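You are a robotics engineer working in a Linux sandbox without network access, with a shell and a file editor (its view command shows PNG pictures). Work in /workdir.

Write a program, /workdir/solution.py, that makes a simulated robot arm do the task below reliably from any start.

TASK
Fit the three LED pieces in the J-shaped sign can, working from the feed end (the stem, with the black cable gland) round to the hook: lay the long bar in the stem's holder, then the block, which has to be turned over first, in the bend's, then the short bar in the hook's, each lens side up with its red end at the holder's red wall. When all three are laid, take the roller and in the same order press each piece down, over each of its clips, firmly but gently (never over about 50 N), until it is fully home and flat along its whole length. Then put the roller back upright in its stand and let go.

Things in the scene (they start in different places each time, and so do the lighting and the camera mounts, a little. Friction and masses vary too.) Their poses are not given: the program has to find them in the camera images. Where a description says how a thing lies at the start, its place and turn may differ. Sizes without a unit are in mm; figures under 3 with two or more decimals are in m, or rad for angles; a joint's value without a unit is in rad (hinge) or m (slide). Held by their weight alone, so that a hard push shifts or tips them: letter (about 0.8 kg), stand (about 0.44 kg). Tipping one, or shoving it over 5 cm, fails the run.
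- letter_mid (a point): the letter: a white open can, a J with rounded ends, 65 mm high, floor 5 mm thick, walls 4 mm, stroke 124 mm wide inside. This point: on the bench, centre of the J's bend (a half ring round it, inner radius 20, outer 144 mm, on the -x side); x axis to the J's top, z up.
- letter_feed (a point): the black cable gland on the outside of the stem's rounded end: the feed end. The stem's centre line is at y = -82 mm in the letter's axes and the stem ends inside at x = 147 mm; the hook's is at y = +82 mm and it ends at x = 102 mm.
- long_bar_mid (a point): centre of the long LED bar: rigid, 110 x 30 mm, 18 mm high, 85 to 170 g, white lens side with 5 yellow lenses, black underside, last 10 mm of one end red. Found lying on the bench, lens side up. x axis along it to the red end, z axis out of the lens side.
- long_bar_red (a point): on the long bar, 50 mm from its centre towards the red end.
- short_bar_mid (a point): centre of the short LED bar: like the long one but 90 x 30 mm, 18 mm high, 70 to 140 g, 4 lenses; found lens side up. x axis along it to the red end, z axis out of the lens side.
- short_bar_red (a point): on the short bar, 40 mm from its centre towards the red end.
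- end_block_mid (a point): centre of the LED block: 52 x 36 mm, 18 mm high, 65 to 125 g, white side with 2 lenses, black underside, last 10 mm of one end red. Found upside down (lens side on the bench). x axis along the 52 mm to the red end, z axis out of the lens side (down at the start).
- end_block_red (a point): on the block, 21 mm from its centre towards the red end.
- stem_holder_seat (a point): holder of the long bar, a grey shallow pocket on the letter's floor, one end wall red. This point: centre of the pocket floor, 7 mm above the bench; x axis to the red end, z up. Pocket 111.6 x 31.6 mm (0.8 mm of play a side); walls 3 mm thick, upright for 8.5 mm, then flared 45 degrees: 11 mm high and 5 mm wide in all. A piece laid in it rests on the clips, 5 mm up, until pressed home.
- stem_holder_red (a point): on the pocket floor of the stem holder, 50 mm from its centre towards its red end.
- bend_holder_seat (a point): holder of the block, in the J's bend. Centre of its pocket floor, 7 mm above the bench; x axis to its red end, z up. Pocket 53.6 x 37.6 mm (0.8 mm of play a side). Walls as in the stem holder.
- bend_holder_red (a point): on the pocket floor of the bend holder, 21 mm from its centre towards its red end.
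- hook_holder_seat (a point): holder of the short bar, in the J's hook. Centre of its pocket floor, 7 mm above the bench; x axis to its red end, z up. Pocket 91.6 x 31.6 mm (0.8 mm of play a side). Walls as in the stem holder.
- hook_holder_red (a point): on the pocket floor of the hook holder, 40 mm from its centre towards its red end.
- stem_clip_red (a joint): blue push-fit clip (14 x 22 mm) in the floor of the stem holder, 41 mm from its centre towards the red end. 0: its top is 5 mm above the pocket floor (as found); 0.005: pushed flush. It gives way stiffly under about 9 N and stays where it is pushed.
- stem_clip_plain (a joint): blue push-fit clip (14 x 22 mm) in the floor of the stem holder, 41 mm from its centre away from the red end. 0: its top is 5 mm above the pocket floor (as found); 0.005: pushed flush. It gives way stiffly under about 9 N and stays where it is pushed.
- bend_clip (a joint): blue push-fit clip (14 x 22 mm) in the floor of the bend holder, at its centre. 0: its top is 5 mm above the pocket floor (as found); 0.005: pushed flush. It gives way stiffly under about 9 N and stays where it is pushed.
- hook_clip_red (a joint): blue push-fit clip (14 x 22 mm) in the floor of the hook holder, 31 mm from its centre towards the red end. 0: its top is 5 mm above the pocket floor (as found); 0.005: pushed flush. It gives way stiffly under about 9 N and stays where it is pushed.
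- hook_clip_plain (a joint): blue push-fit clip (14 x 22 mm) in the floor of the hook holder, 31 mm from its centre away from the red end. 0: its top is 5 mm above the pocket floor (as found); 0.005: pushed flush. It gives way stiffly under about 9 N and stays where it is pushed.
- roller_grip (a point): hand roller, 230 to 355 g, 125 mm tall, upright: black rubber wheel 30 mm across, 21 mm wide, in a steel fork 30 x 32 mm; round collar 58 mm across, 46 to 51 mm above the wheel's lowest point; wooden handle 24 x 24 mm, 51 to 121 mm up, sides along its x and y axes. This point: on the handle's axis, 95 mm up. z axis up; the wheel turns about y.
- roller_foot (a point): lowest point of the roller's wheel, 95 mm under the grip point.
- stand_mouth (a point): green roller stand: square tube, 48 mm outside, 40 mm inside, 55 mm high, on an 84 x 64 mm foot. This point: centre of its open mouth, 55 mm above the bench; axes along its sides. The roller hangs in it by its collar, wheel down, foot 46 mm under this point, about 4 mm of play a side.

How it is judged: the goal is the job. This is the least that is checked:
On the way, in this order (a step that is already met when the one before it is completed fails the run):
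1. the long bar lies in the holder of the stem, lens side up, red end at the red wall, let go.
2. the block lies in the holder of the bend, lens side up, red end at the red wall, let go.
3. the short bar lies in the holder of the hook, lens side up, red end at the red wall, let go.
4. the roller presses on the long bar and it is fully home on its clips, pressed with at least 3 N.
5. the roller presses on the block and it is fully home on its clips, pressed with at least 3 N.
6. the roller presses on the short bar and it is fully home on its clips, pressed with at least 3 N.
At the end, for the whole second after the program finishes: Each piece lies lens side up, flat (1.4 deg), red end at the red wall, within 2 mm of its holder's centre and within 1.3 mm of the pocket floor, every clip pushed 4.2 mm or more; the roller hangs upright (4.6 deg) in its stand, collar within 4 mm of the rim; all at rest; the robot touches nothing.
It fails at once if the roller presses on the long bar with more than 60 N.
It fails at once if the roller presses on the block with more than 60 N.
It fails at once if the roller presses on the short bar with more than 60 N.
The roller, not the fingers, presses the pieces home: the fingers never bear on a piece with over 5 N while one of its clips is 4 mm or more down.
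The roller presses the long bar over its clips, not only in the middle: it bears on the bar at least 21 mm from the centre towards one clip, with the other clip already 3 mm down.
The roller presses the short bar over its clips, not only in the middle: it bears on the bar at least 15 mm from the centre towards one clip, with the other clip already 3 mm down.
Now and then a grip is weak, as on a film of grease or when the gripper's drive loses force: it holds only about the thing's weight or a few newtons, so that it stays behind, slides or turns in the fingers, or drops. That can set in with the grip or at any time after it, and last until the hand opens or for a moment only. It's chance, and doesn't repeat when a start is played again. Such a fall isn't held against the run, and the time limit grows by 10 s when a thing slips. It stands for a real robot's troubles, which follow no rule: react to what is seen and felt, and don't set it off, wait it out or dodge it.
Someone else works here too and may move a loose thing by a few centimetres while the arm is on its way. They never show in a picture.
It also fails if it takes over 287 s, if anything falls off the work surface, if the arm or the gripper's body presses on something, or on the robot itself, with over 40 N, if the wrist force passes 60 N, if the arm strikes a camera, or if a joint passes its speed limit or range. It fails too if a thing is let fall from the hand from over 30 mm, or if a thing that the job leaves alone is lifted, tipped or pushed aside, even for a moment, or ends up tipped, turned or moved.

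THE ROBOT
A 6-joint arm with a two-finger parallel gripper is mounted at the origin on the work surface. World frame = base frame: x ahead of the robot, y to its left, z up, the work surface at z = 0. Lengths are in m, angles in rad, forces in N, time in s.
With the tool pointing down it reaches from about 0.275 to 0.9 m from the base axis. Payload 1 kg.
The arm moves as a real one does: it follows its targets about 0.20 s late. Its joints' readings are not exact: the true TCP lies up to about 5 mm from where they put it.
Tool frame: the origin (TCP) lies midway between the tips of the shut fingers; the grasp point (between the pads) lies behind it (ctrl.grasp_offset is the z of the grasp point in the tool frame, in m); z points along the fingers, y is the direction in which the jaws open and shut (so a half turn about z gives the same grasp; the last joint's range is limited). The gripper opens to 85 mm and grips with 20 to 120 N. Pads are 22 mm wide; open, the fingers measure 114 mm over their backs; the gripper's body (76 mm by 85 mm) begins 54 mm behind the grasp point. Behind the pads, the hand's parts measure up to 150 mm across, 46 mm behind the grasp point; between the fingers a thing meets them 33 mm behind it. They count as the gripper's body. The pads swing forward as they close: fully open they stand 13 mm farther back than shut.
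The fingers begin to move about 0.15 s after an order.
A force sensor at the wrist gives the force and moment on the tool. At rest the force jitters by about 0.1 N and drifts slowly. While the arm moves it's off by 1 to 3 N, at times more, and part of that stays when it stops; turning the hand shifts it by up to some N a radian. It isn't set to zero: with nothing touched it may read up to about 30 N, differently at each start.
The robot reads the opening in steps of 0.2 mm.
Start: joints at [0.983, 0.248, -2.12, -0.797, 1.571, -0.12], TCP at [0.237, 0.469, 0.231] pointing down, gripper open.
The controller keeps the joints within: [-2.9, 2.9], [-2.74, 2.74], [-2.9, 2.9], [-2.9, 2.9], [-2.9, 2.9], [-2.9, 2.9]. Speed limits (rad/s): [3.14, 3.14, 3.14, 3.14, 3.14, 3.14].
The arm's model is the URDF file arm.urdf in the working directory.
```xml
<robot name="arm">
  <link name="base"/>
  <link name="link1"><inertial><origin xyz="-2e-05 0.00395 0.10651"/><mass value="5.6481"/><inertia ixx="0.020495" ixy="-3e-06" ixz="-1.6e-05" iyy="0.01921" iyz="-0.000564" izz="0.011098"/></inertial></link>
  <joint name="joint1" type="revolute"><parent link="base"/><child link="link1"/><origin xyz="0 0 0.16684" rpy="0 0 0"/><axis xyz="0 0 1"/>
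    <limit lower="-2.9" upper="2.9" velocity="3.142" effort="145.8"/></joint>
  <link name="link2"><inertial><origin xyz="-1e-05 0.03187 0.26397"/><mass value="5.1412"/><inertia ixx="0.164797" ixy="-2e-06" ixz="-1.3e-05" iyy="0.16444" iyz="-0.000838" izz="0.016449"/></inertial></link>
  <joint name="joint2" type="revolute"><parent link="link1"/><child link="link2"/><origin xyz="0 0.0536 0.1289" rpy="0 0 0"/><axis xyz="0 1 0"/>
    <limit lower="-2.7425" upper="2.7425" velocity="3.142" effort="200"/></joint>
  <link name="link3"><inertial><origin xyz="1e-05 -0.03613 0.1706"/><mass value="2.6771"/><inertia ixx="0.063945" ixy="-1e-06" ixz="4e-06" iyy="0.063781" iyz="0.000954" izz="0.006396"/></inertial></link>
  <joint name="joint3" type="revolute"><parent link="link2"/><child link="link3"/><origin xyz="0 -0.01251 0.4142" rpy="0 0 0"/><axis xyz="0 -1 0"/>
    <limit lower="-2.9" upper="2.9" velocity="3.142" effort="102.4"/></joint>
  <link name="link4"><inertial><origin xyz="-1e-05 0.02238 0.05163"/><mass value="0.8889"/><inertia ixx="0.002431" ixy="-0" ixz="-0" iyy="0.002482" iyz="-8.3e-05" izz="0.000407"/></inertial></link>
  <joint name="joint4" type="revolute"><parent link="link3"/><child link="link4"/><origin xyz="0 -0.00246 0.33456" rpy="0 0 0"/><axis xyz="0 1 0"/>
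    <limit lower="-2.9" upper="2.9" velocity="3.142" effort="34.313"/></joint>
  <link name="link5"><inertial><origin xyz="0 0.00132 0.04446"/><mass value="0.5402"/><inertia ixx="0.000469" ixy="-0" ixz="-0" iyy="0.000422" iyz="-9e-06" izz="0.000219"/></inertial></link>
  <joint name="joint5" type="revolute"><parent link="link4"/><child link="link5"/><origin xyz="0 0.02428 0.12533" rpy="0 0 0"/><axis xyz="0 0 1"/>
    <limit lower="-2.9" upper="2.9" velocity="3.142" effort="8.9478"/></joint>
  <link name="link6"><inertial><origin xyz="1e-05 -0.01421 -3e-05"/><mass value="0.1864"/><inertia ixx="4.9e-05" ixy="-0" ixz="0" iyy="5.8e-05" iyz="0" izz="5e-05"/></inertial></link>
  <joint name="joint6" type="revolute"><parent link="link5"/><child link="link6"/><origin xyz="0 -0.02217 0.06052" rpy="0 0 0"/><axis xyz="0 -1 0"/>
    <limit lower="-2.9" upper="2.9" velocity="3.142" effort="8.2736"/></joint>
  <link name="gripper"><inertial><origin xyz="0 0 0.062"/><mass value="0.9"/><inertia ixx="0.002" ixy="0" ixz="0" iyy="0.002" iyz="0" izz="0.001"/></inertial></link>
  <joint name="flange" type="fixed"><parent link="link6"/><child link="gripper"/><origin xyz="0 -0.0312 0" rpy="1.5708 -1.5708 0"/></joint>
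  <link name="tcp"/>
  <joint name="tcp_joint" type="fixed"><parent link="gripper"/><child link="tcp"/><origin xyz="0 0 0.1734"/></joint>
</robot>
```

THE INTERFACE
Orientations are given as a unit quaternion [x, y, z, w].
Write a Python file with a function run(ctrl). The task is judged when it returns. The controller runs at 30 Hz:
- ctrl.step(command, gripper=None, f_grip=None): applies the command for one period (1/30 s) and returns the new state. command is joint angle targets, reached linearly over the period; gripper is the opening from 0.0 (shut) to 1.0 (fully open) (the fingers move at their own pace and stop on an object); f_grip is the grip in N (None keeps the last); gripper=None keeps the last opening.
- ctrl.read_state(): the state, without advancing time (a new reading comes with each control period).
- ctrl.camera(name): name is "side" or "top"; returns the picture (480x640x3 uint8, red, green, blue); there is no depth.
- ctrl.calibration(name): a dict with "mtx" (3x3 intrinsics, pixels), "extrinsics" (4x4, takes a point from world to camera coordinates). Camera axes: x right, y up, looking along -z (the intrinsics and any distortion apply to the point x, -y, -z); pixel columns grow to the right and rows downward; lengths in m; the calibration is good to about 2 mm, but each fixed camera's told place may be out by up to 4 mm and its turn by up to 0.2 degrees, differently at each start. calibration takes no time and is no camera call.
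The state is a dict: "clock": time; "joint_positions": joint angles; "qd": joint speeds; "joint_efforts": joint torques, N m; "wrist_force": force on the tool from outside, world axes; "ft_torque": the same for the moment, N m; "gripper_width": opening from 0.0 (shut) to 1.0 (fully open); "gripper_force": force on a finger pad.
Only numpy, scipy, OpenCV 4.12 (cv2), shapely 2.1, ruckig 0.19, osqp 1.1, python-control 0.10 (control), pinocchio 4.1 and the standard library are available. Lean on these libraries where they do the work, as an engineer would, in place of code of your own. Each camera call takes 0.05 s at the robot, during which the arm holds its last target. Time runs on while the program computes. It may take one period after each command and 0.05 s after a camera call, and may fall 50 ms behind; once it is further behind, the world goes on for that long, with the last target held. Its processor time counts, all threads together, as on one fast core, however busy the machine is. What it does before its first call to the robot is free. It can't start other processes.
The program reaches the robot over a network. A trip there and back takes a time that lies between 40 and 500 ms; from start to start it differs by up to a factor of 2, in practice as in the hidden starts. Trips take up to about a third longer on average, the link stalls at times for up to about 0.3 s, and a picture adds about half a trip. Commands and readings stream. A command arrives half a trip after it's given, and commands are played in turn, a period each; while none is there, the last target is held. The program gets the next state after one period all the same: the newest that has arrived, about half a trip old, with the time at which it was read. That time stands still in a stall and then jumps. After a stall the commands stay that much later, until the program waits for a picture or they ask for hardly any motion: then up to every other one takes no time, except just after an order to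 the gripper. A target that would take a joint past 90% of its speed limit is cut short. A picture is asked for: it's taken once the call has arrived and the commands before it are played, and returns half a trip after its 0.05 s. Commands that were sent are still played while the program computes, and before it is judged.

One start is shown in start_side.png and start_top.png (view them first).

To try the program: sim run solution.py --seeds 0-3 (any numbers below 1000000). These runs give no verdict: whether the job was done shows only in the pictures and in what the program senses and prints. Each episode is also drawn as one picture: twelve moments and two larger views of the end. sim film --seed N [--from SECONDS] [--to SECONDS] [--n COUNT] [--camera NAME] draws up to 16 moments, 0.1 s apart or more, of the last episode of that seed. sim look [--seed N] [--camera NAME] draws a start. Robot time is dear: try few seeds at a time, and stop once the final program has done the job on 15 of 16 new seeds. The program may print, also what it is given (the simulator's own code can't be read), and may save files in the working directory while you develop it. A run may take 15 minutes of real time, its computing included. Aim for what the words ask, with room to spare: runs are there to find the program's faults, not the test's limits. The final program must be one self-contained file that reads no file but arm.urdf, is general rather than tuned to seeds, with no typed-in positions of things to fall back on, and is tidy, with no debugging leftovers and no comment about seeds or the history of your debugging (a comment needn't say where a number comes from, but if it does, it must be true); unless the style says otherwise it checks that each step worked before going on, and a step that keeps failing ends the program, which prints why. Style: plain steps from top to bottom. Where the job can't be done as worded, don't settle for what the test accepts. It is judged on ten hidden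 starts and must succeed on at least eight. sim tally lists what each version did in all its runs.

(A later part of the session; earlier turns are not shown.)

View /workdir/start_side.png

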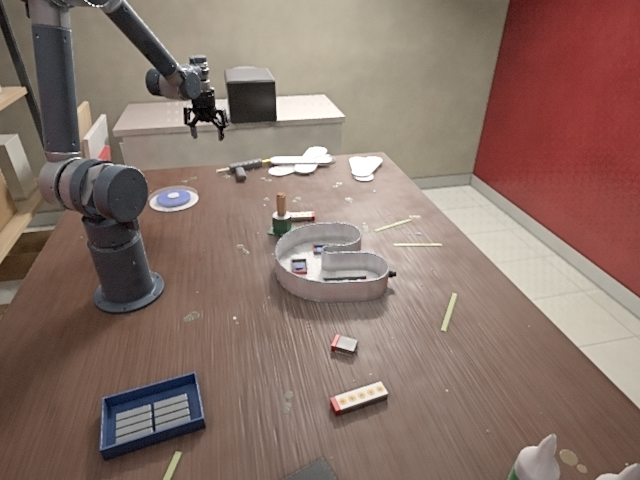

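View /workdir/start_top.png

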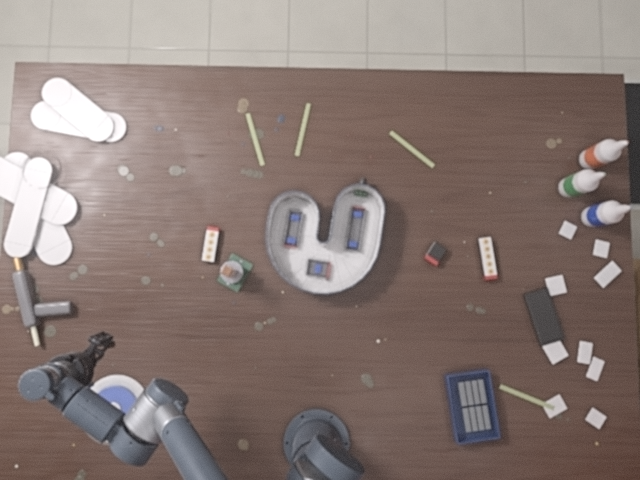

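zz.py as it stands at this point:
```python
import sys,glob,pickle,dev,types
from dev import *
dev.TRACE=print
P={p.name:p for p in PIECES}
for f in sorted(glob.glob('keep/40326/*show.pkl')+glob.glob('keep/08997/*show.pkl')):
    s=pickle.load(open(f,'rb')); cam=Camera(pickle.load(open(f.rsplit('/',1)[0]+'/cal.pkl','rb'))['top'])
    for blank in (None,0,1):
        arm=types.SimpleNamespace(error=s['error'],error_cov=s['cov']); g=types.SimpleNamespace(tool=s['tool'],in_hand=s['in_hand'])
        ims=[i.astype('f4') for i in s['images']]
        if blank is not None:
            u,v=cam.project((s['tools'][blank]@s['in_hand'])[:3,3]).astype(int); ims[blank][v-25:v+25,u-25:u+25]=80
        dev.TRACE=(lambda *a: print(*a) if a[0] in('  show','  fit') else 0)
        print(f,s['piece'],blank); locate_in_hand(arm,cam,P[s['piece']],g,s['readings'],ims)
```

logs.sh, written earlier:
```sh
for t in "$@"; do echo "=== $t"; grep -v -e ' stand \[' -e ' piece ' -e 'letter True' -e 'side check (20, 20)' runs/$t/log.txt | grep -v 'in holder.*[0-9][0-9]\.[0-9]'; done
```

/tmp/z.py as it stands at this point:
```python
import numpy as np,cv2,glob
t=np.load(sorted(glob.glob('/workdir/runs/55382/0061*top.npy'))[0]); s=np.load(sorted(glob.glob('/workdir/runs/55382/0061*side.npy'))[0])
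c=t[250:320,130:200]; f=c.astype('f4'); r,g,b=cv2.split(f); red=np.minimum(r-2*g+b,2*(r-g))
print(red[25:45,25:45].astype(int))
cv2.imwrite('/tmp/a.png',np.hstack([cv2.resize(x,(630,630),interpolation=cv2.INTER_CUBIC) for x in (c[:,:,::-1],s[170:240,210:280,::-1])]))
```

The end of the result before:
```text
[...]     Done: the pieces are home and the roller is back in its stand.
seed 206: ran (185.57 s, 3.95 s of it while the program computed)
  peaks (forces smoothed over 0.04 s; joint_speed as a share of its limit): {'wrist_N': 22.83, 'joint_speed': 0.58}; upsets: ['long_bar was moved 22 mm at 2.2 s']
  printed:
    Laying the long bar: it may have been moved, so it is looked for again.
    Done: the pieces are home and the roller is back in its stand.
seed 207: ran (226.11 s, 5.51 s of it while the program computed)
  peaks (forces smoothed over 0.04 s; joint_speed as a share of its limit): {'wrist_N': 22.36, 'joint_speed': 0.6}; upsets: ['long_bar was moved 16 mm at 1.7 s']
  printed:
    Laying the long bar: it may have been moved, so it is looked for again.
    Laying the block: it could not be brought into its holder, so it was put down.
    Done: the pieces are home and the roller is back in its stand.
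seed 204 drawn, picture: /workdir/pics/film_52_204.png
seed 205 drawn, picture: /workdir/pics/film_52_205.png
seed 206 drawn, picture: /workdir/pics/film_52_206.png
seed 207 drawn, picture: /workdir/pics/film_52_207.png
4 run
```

```bash
cd /workdir && sim film --seed 205 --from 90 --to 165 --n 16; sim film --seed 207 --from 60 --to 125 --n 16; sim film --seed 204 --from 55 --to 125 --n 16; ls -t pics | head -3
```

```text
picture: /workdir/pics/part_2_205.png
picture: /workdir/pics/part_3_207.png
picture: /workdir/pics/part_4_204.png
part_4_204.png
part_3_207.png
part_2_205.png
```

View /workdir/pics/part_2_205.png

View /workdir/pics/part_3_207.png

View /workdir/pics/part_4_204.png

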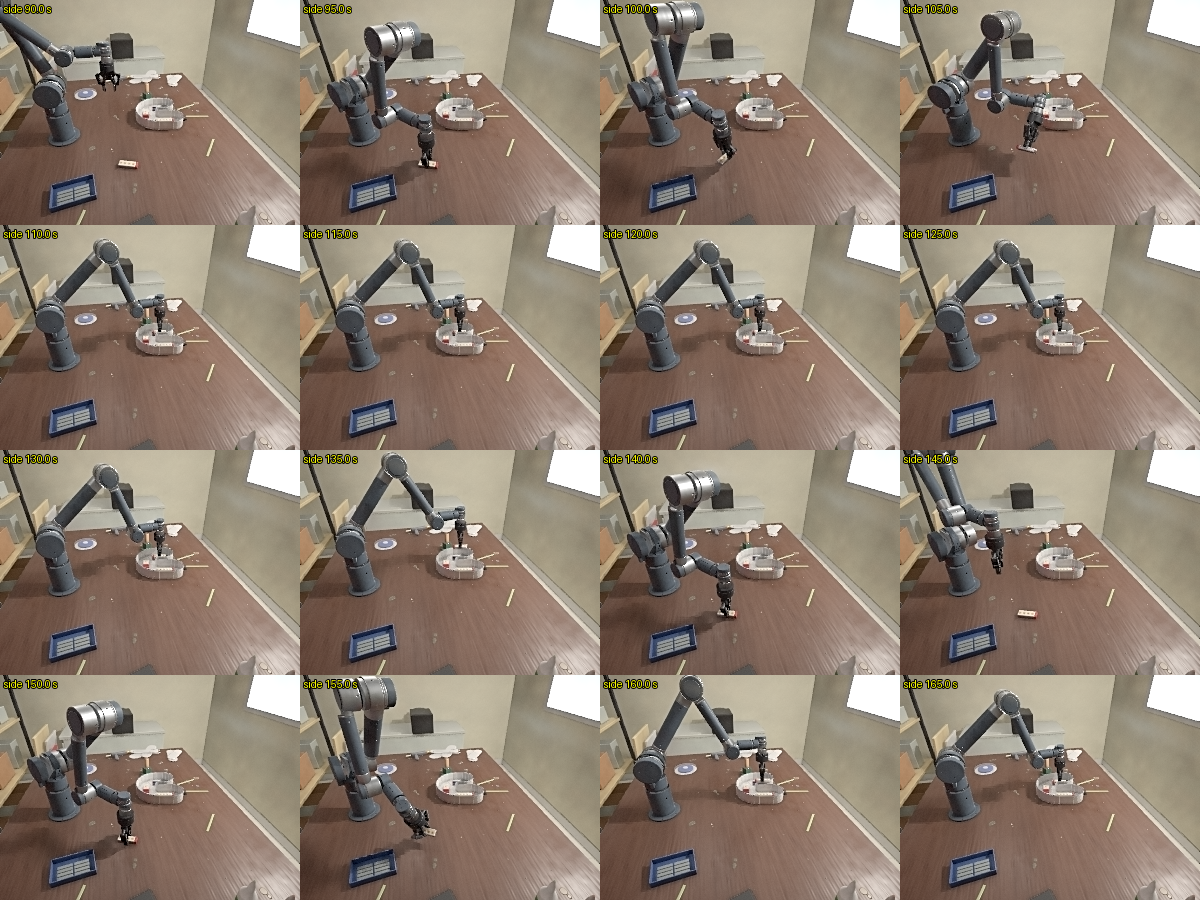

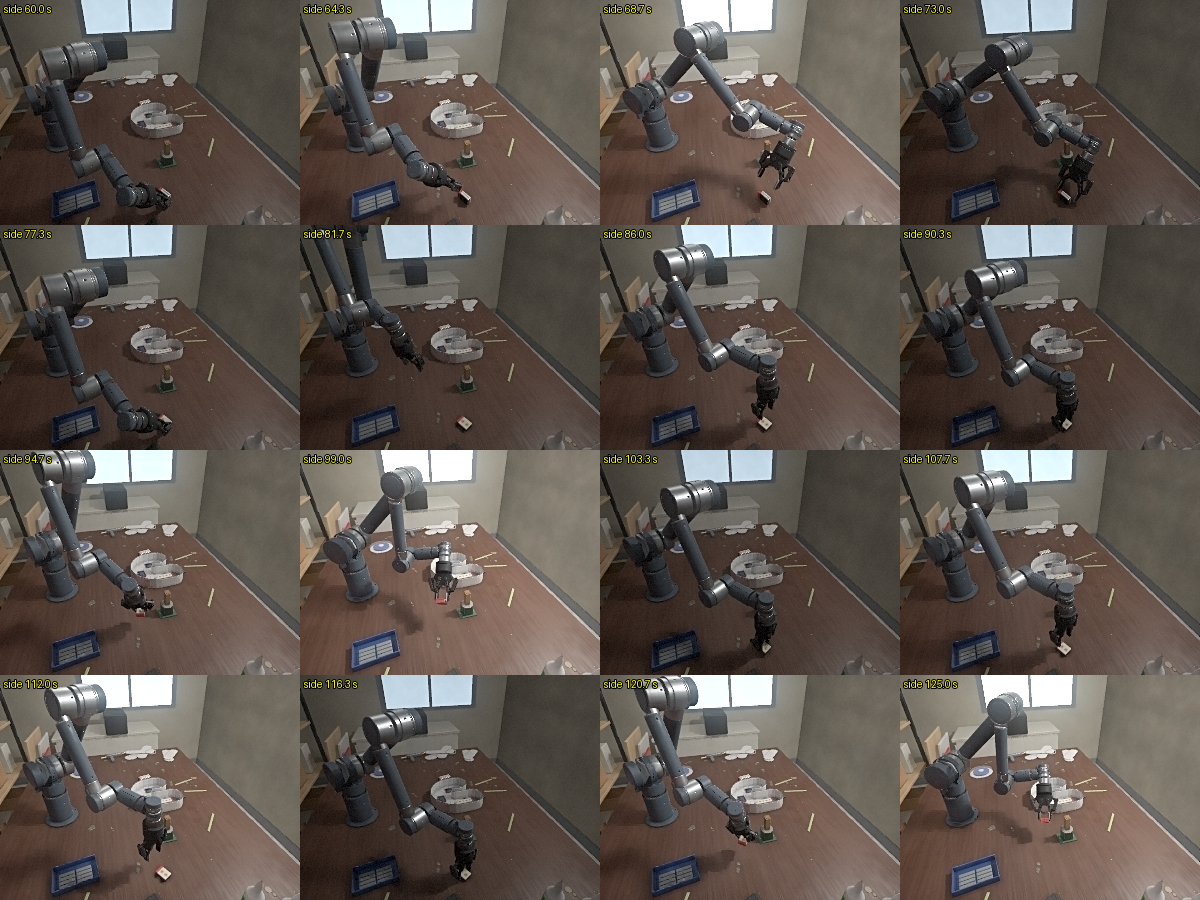

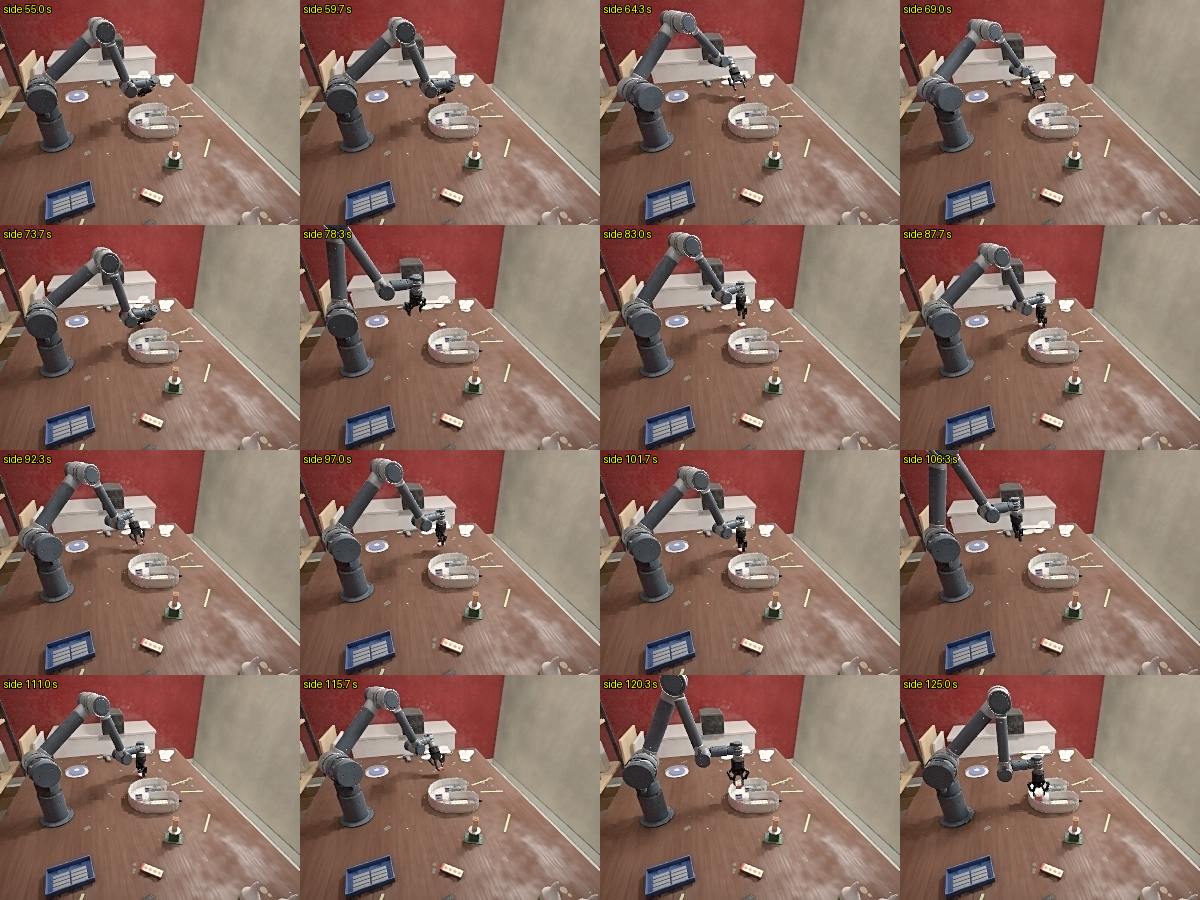

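```bash
cd /workdir && rm -rf runs/*; sim run dev.py --seeds 205 | head -2; sim run dev.py --seeds 207 | head -2; sh logs.sh $(ls runs) | grep -v "press\|contact"
```

```text
seed 205: ran (189.03 s, 3.87 s of it while the program computed)
  peaks (forces smoothed over 0.04 s; joint_speed as a share of its limit): {'wrist_N': 23.06, 'joint_speed': 0.58}; upsets: ['long_bar was moved 21 mm at 3.2 s']
seed 207: ran (210.84 s, 5.47 s of it while the program computed)
  peaks (forces smoothed over 0.04 s; joint_speed as a share of its limit): {'wrist_N': 21.03, 'joint_speed': 0.61}; upsets: ['long_bar was moved 16 mm at 1.8 s']
=== 11974
   0.0 grip long bar False room 13.0 open 56 [ 0. -0. -1.] [ 0.55  0.95 -1.74 -1.12  1.57 -0.12]
   2.8 side check (24, 19) 0.93
   2.8 ## Laying the long bar: it may have been moved, so it is looked for again.
   5.1 grip long bar False room 13.0 open 56 [ 0. -0. -1.] [ 0.54  0.97 -1.69 -1.09  1.57 -0.13]
  12.3   dz -0.07 at [0.555 0.403]
  13.3   grip width 28.5 force 43.9
  18.7   put down, expected 8.0
  22.1 grip long bar True room 13.0 open 56 [-0.  0. -1.] [ 0.63  0.93 -1.82 -1.18  1.57 -2.68]
  30.2   dz -0.14 at [0.487 0.43 ]
  31.3   grip width 28.5 force 43.5
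  31.4 !! weak grip 18.2
  31.8 ## Laying the long bar: it slipped out of the fingers.
  31.9 !! weak over 0.0
  34.4 grip long bar True room 13.0 open 56 [-0.  0. -1.] [ 0.63  0.93 -1.82 -1.18  1.57 -2.69]
  41.9   dz -0.14 at [0.486 0.432]
  43.0   grip width 28.5 force 43.6
  48.9   show [3, 3] 0.86 [0. 0. 0. 0. 0. 0. 0.] [-15.  -3.   0.]
  48.9   fit [ 7.1  0.3 -1.6 -0.  -0.5  1.   4.7] res [ 0.1   0.06 -0.07  0.06  0.06  0.11  0.   -0.02 -0.08 -0.22 -0.   -0.03]
  48.9   error [ 7.1  0.3 -0.1 -1.6 -0. ] sd [1.7 1.6 3.4 2.9]
  56.5   feel 3.51 0.46 at [-1.4  0.1] caught [-0.48  7.93]
  59.9 in holder long bar [[-0.1, 0.2, 0.1, 0.3, 0.4], [0.8, 0.8, 0.9, 1.1, 0.9]]
  59.9 ## The long bar lies in its holder.
  59.9 grip block True room 8.0 open 68 [-0.71 -0.01 -0.71] [-0.59  1.12 -1.05  0.08  1.16 -0.46]
  68.0   grip width 51.0 force 42.5
  73.8   put down, expected 13.5
  77.2 grip block True room 10.0 open 72 [-0.61 -0.35 -0.71] [-0.69  1.01 -1.56 -0.66  0.85 -1.09]
  85.6   grip width 49.7 force 41.3
  90.7   put down, expected 10.5
  94.1 grip block True room 10.0 open 56 [-0. -0. -1.] [-0.92  0.94 -1.79 -1.16  1.57  0.13]
 101.9   dz -0.12 at [ 0.44  -0.484]
 103.0   grip width 34.5 force 44.0
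 108.3   show [2, 1] 0.98 [0. 0. 0. 0. 0. 0. 0.] [ 1.5 -3.   0. ]
 108.3   fit [-2.1  1.2 -3.2 -0.2  0.3  0.7  6. ] res [-0.22 -0.13  0.25  0.13 -0.03  0.09]
 108.3   error [ 5.   1.6 -0.1 -4.8 -0.2] sd [0.6 1.  1.6 2.9]
 115.6   feel 3.03 1.29 at [0.  0.8] caught [ 0.84 -0.77]
 118.7 in holder block [[0.2, 1.2], [-0.6, -0.5]]
 118.7 ## The block lies in its holder.
 118.7 grip short bar True room 10.0 open 50 [ 0. -0. -1.] [ 0.4   0.9  -1.93 -1.26  1.57  0.16]
 125.8   dz -0.21 at [0.533 0.299]
 126.9   grip width 28.5 force 43.6
 131.5   show [2, 2] 0.56 [0. 0. 0. 0. 0. 0. 0.] [0. 0. 0.]
 131.5   fit [ 0.3 -0.1 -0.4 -0.   0.   0.4 -5.2] res [ 0.1   0.09 -0.06 -0.08  0.01 -0.02 -0.02 -0.04]
 131.5   error [ 5.3  1.5 -0.2 -5.2 -0.2] sd [0.9 1.4 1.3 2.9]
 138.2   feel -0.26 -0.26 at [0.4 0.1] caught [-0.38  0.68]
 141.5 in holder short bar [[-0.8, -0.5, -0.3, -0.1], [0.3, 0.3, 0.4, 0.3]]
 141.5 ## The short bar lies in its holder.
 149.4   grip width 22.9 force 87.6
 205.8   feel 0.75 0.75 at [ 0.4 -0.5] caught [1.14 2.16]
 209.1 in holder long bar [[-0.2, 0.3, 0.1, 0.2, 0.3], [0.9, 1.1, 1.2, 1.2, 1.4]]
 209.1 in holder block [[0.4, 1.1], [0.1, 0.2]]
 209.1 in holder short bar [[-0.8, -0.4, -0.5, -0.2], [0.6, 0.9, 0.8, 0.6]]
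 209.1 ## Done: the pieces are home and the roller is back in its stand.
=== 58174
   0.0 grip long bar True room 13.0 open 56 [ 0. -0. -1.] [-0.56  0.92 -1.86 -1.21  1.57 -1.79]
   4.1 side check (22, 27) 0.98
   4.1 ## Laying the long bar: it may have been moved, so it is looked for again.
   6.4 grip long bar True room 13.0 open 56 [ 0. -0. -1.] [-0.59  0.93 -1.83 -1.19  1.57 -1.82]
  13.5   dz -0.15 at [ 0.568 -0.307]
  14.6   grip width 28.5 force 44.3
  19.8   show [3, 3] 0.78 [0. 0. 0. 0. 0. 0. 0.] [-3.  6.  0.]
  19.8   fit [ 1.1 -2.1 -2.7  0.9 -0.3  0.8 -0.5] res [-0.15  0.01 -0.16  0.09  0.22  0.06 -0.02 -0.15 -0.11 -0.08  0.22  0.05]
  19.8   error [ 1.1 -2.1 -0.1 -2.7  0.9] sd [1.7 2.1 3.4 2.9]
  26.6   feel 3.09 0.22 at [ 0.3 -0. ] caught [-2.71  1.64]
  30.0 in holder long bar [[-1.7, -1.7, -1.6, -1.2, -1.2], [-0.9, -0.5, -0.5, -0.2, 0.1]]
  30.0 ## The long bar lies in its holder.
  30.0 grip block True room 10.0 open 72 [-0.34 -0.62 -0.71] [ 0.75  0.94 -1.44 -0.05  1.35 -0.23]
  37.1   grip width 50.8 force 42.3
  44.0   put down, expected 13.5
  47.5 grip block True room 10.0 open 72 [ 0.37 -0.6  -0.71] [ 0.94  0.87 -1.99 -0.93  0.86 -1.04]
  56.0   grip width 50.5 force 44.6
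  61.9   put down, expected 10.5
  65.5 grip block True room 10.0 open 56 [ 0. -0. -1.] [ 0.66  0.85 -2.21 -1.49  1.57  0.12]
  72.8   dz -0.44 at [0.375 0.373]
  73.9   grip width 34.5 force 44.0
  79.1   show [2, 1] 0.89 [  0.   0.   0.   0.   0.   0. -80.] [-1.5 -3.   0. ]
  79.1   fit [ 1.3  1.6 -2.7 -0.2  0.4  0.1 -4.9] res [ 0.14 -0.13 -0.17  0.09 -0.01 -0.  ]
  79.1   error [ 2.4 -0.5 -0.4 -5.5  0.7] sd [0.8 1.4 1.8 2.9]
  86.0   feel -0.07 -0.07 at [ 0.1 -0.1] caught [-0.3  -0.21]
  89.2 in holder block [[-0.6, 0.4], [-0.1, -0.3]]
  89.2 ## The block lies in its holder.
  89.2 grip short bar True room 10.0 open 50 [ 0.  0. -1.] [-0.86  0.87 -2.45 -1.75  1.57  2.63]
  96.8   dz -0.71 at [ 0.335 -0.292]
  97.9   grip width 28.5 force 43.7
 103.8   show [2, 2] 0.62 [0. 0. 0. 0. 0. 0. 0.] [1.5 1.5 0. ]
 103.8   fit [-0.3 -0.5 -0.3  0.2 -0.1  0.9  4.6] res [ 0.02  0.1  -0.1   0.16  0.11 -0.06  0.05 -0.15]
 103.8   error [ 2.2 -1.  -0.7 -5.7  0.9] sd [0.7 0.9 1.4 2.9]
 111.1   feel 0.50 0.50 at [ 0.1 -0.2] caught [ 0.36 -0.54]
 114.6 in holder short bar [[-1.0, -0.7, -0.8, 0.0], [0.7, 0.4, 0.6, 0.8]]
 114.6 ## The short bar lies in its holder.
 122.7   grip width 22.9 force 88.1
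 172.6 side check (0, 31) 0.61
 172.6 ## Pressing: the stand may have been moved, so it is looked for again.
 176.1 side check (1, 31) 0.61
 183.7   feel 0.82 0.82 at [0.  0.6] caught [-2.12 -2.38]
 187.2 in holder long bar [[-1.8, -1.5, -1.9, -1.3, -1.3], [-0.4, -0.2, -0.1, -0.2, 0.1]]
 187.2 in holder block [[-1.4, -0.2], [0.6, 0.6]]
 187.2 in holder short bar [[-1.3, -1.2, -0.4, -0.4], [1.2, 1.0, 1.0, 0.8]]
 187.2 ## Done: the pieces are home and the roller is back in its stand.
```

```bash
cd /workdir && cmp solution.py final_v2.py && sim run solution.py --seeds 208-211 | grep -v "lies in its\|is pressed home"
```

```text
seed 208: ran (227.76 s, 3.94 s of it while the program computed)
  peaks (forces smoothed over 0.04 s; joint_speed as a share of its limit): {'wrist_N': 21.92, 'joint_speed': 0.61}
  printed:
    Laying the short bar: it could not be brought into its holder, so it was put down.
    Done: the pieces are home and the roller is back in its stand.
seed 209: ran (222.26 s, 4.47 s of it while the program computed)
  peaks (forces smoothed over 0.04 s; joint_speed as a share of its limit): {'wrist_N': 25.41, 'joint_speed': 0.59}
  printed:
    Laying the block: it could not be brought into its holder, so it was put down.
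    Done: the pieces are home and the roller is back in its stand.
seed 210: ran (189.72 s, 4.22 s of it while the program computed)
  peaks (forces smoothed over 0.04 s; joint_speed as a share of its limit): {'wrist_N': 24.54, 'joint_speed': 0.64}; upsets: ['long_bar was moved 23 mm at 1.6 s']
  printed:
    Laying the long bar: it may have been moved, so it is looked for again.
    Pressing: the stand may have been moved, so it is looked for again.
    Done: the pieces are home and the roller is back in its stand.
seed 211: ran (207.17 s, 5.15 s of it while the program computed)
  peaks (forces smoothed over 0.04 s; joint_speed as a share of its limit): {'wrist_N': 25.89, 'joint_speed': 0.58}; upsets: ['long_bar was moved 22 mm at 3.1 s']
  printed:
    Laying the long bar: it may have been moved, so it is looked for again.
    Laying the block: the fingers did not close on it squarely and firmly.
    Laying the block: it slipped out of the fingers.
    Done: the pieces are home and the roller is back in its stand.
seed 208 drawn, picture: /workdir/pics/film_58_208.png
seed 209 drawn, picture: /workdir/pics/film_58_209.png
seed 210 drawn, picture: /workdir/pics/film_58_210.png
seed 211 drawn, picture: /workdir/pics/film_58_211.png
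4 run
```

```bash
cd /workdir && sim run solution.py --seeds 212-215 | grep -v "lies in its\|is pressed home"
```

```text
seed 212: ran (249.96 s, 4.83 s of it while the program computed)
  peaks (forces smoothed over 0.04 s; joint_speed as a share of its limit): {'wrist_N': 21.52, 'joint_speed': 0.59}
  printed:
    Laying the long bar: the fingers did not close on it squarely and firmly.
    Laying the long bar: it could not be brought into its holder, so it was put down.
    Done: the pieces are home and the roller is back in its stand.
seed 213: ran (246.4 s, 4.75 s of it while the program computed)
  peaks (forces smoothed over 0.04 s; joint_speed as a share of its limit): {'wrist_N': 24.39, 'joint_speed': 0.58}
  printed:
    Laying the long bar: it could not be brought into its holder, so it was put down.
    Laying the long bar: it slipped out of the fingers.
    Done: the pieces are home and the roller is back in its stand.
seed 214: ran (186.37 s, 3.92 s of it while the program computed)
  peaks (forces smoothed over 0.04 s; joint_speed as a share of its limit): {'wrist_N': 22.68, 'joint_speed': 0.62}; upsets: ['long_bar was moved 24 mm at 1.7 s']
  printed:
    Laying the long bar: it may have been moved, so it is looked for again.
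    Done: the pieces are home and the roller is back in its stand.
seed 215: ran (214.23 s, 4.71 s of it while the program computed)
  peaks (forces smoothed over 0.04 s; joint_speed as a share of its limit): {'wrist_N': 25.21, 'joint_speed': 0.6}; upsets: ['long_bar was moved 25 mm at 1.7 s']
  printed:
    Laying the long bar: it may have been moved, so it is looked for again.
    Laying the long bar: it could not be brought into its holder, so it was put down.
    Done: the pieces are home and the roller is back in its stand.
seed 212 drawn, picture: /workdir/pics/film_62_212.png
seed 213 drawn, picture: /workdir/pics/film_62_213.png
seed 214 drawn, picture: /workdir/pics/film_62_214.png
seed 215 drawn, picture: /workdir/pics/film_62_215.png
4 run
```

```bash
cd /workdir && cat > zz.py <<'E'
import cv2,numpy as np,glob
t=[]
for s in range(200,216):
    f=sorted(glob.glob(f'pics/film_*_{s}.png'),key=lambda f:int(f.split('_')[1]))[0]; im=cv2.imread(f)
    c=cv2.resize(im[790:1010,190:470],None,fx=1.6,fy=1.6,interpolation=cv2.INTER_CUBIC); cv2.putText(c,str(s),(5,20),0,.7,(0,255,255),2); t.append(c)
cv2.imwrite('/tmp/a.png',np.vstack([np.hstack(t[4*j:4*j+4]) for j in range(4)]))
E
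python zz.py; sim film --seed 212 --from 8 --to 83 --n 16; sim film --seed 213 --from 5 --to 80 --n 16; sim film --seed 215 --from 10 --to 55 --n 16; sim film --seed 208 --from 90 --to 150 --n 16;  sim film --seed 209 --from 65 --to 125 --n 16; sim tally
```

View /tmp/a.png

```text
picture: /workdir/pics/part_5_212.png
picture: /workdir/pics/part_6_213.png
picture: /workdir/pics/part_7_215.png
picture: /workdir/pics/part_8_208.png
picture: /workdir/pics/part_9_209.png
versions 1-6: 23 runs
version 7, dev.py: 2 runs, on seeds 4-5; peak wrist force 24 N, highest fall 0 mm
version 8, dev.py: 4 runs, on seeds 5-8; peak wrist force 24 N, highest fall 0 mm
version 9, devf.py: 1 runs, on seeds 12; peak wrist force 24 N, highest fall 0 mm
version 10, devf.py: 1 runs, on seeds 13; peak wrist force 20 N, highest fall 10 mm
version 11, devf.py: 1 runs, on seeds 13; peak wrist force 21 N, highest fall 10 mm
version 12, devf.py: 1 runs, on seeds 14; peak wrist force 23 N, highest fall 0 mm
version 13, devf.py: 1 runs, on seeds 12; peak wrist force 22 N, highest fall 0 mm
version 14, solution.py: 8 runs, on seeds 100-107; peak wrist force 24 N, highest fall 0 mm
version 15, dev.py: 1 runs, on seeds 107; peak wrist force 23 N, highest fall 0 mm
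version 16, dev.py: 1 runs, on seeds 100; peak wrist force 22 N, highest fall 0 mm
version 17, solution.py as it stands: 16 runs, on seeds 200-215; peak wrist force 26 N, highest fall 18 mm
version 18, dev.py: 2 runs, on seeds 205,207; peak wrist force 23 N, highest fall 0 mm
```

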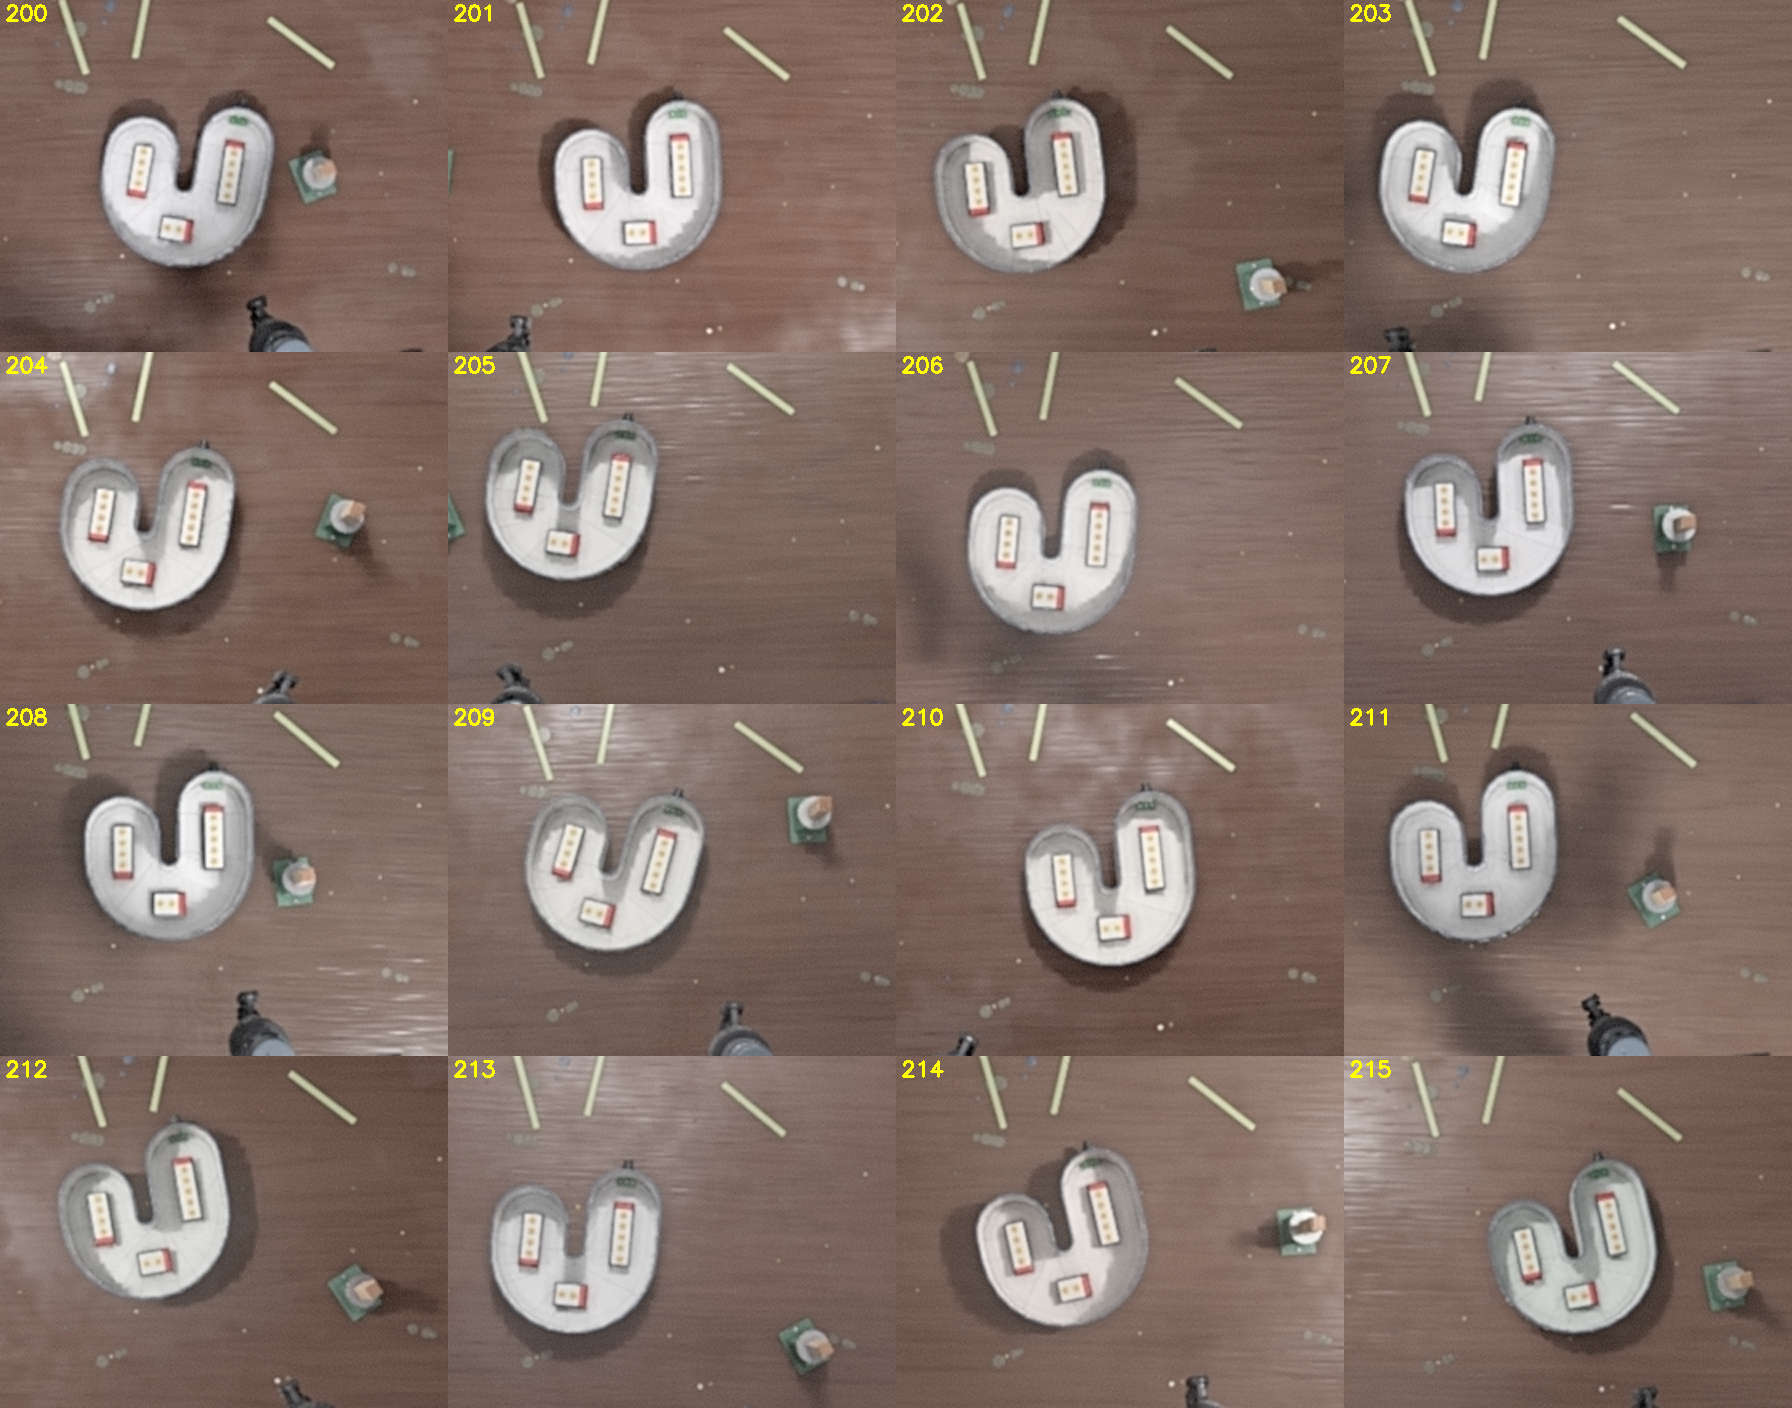

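View /workdir/pics/part_5_212.png

View /workdir/pics/part_6_213.png

View /workdir/pics/part_7_215.png

View /workdir/pics/part_8_208.png

View /workdir/pics/part_9_209.png

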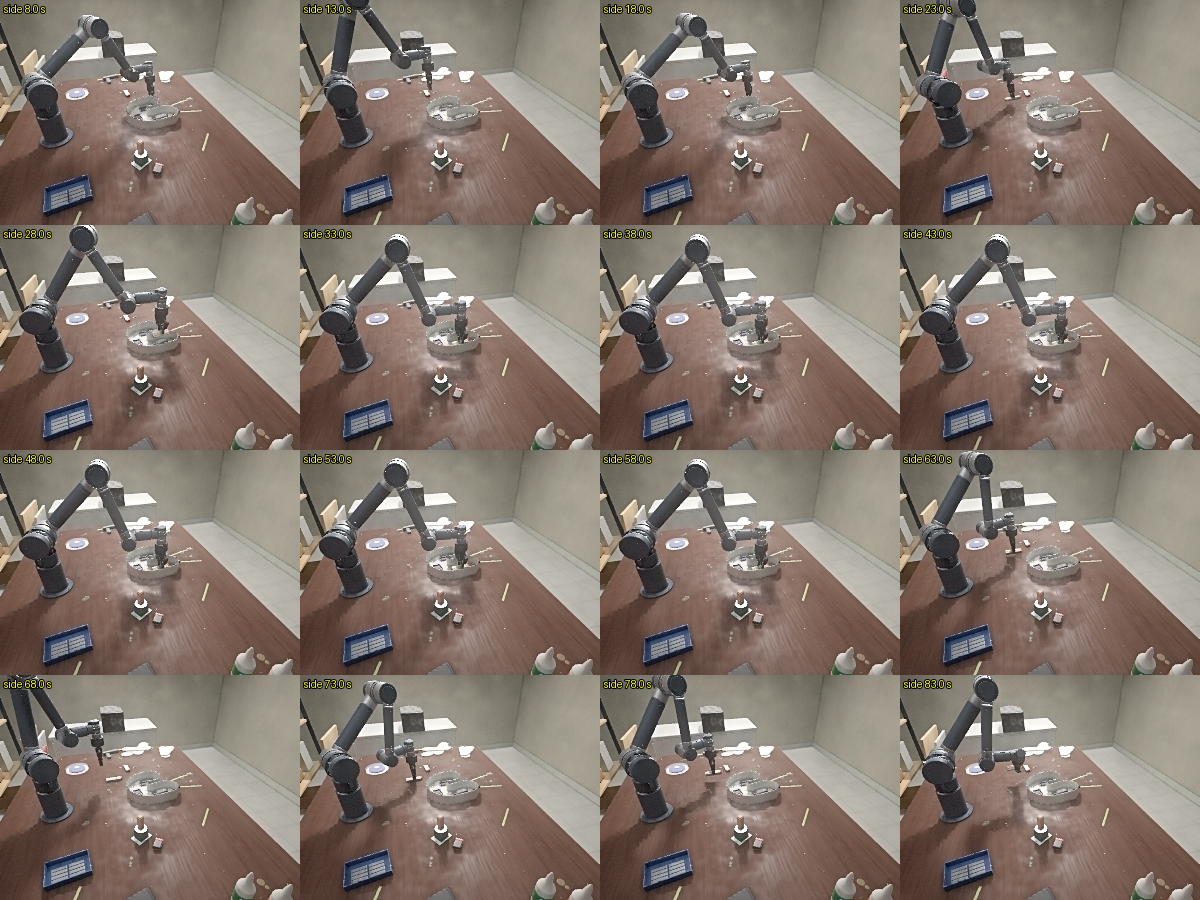

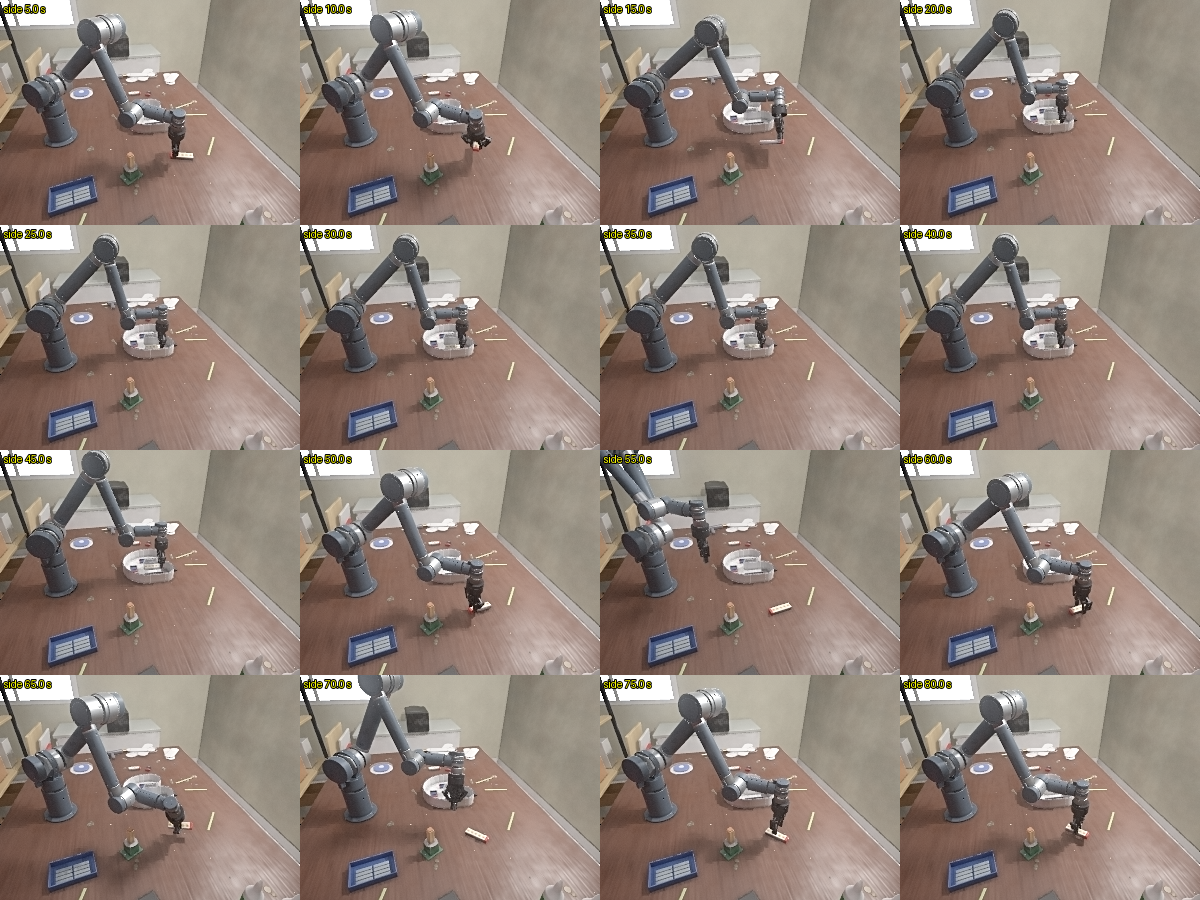

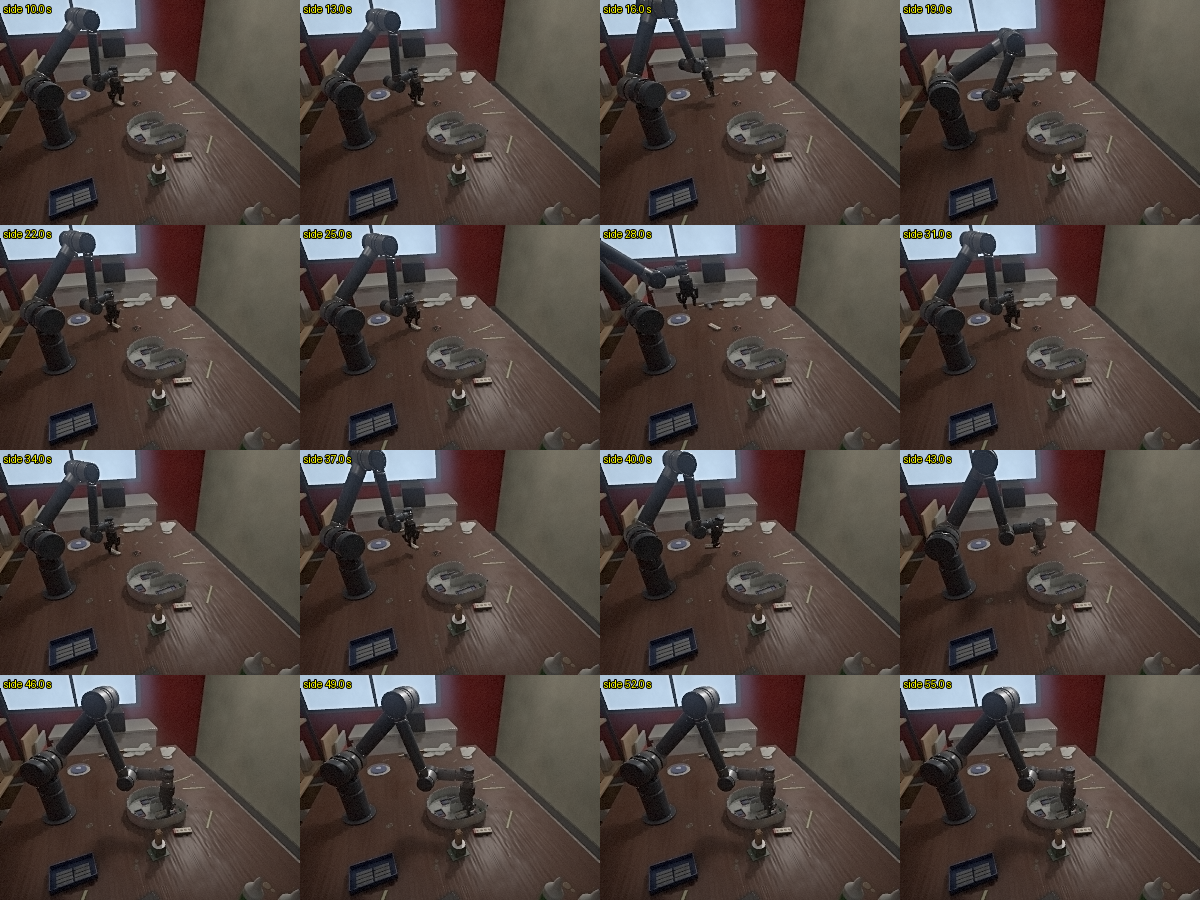

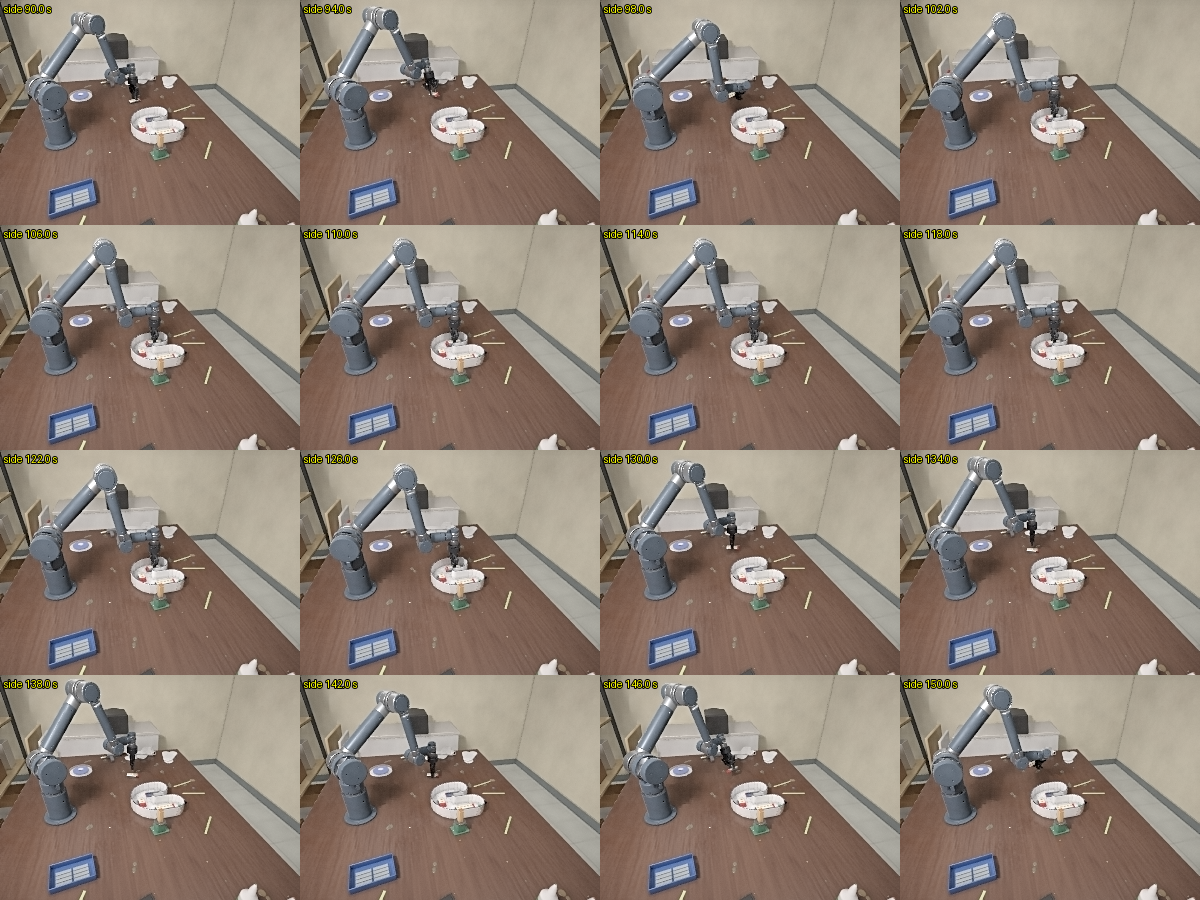

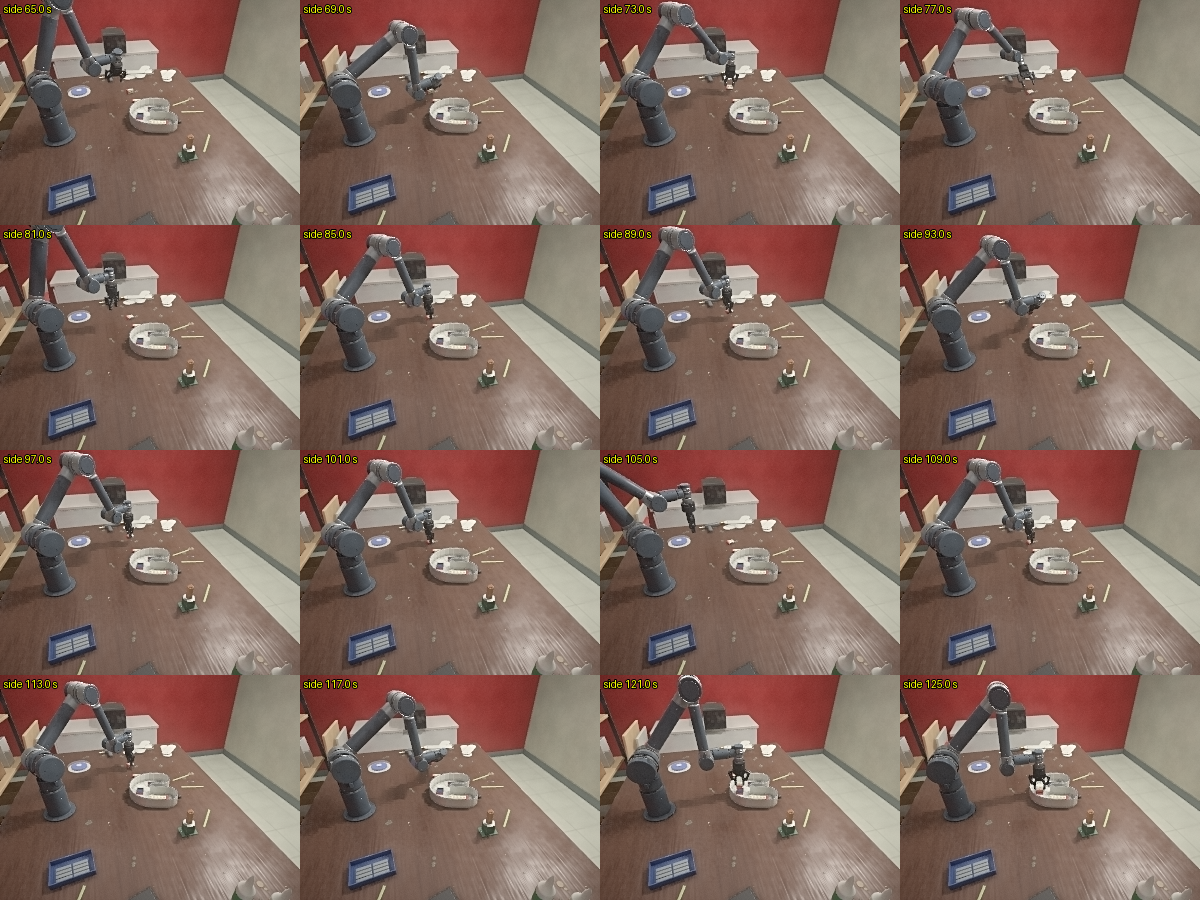

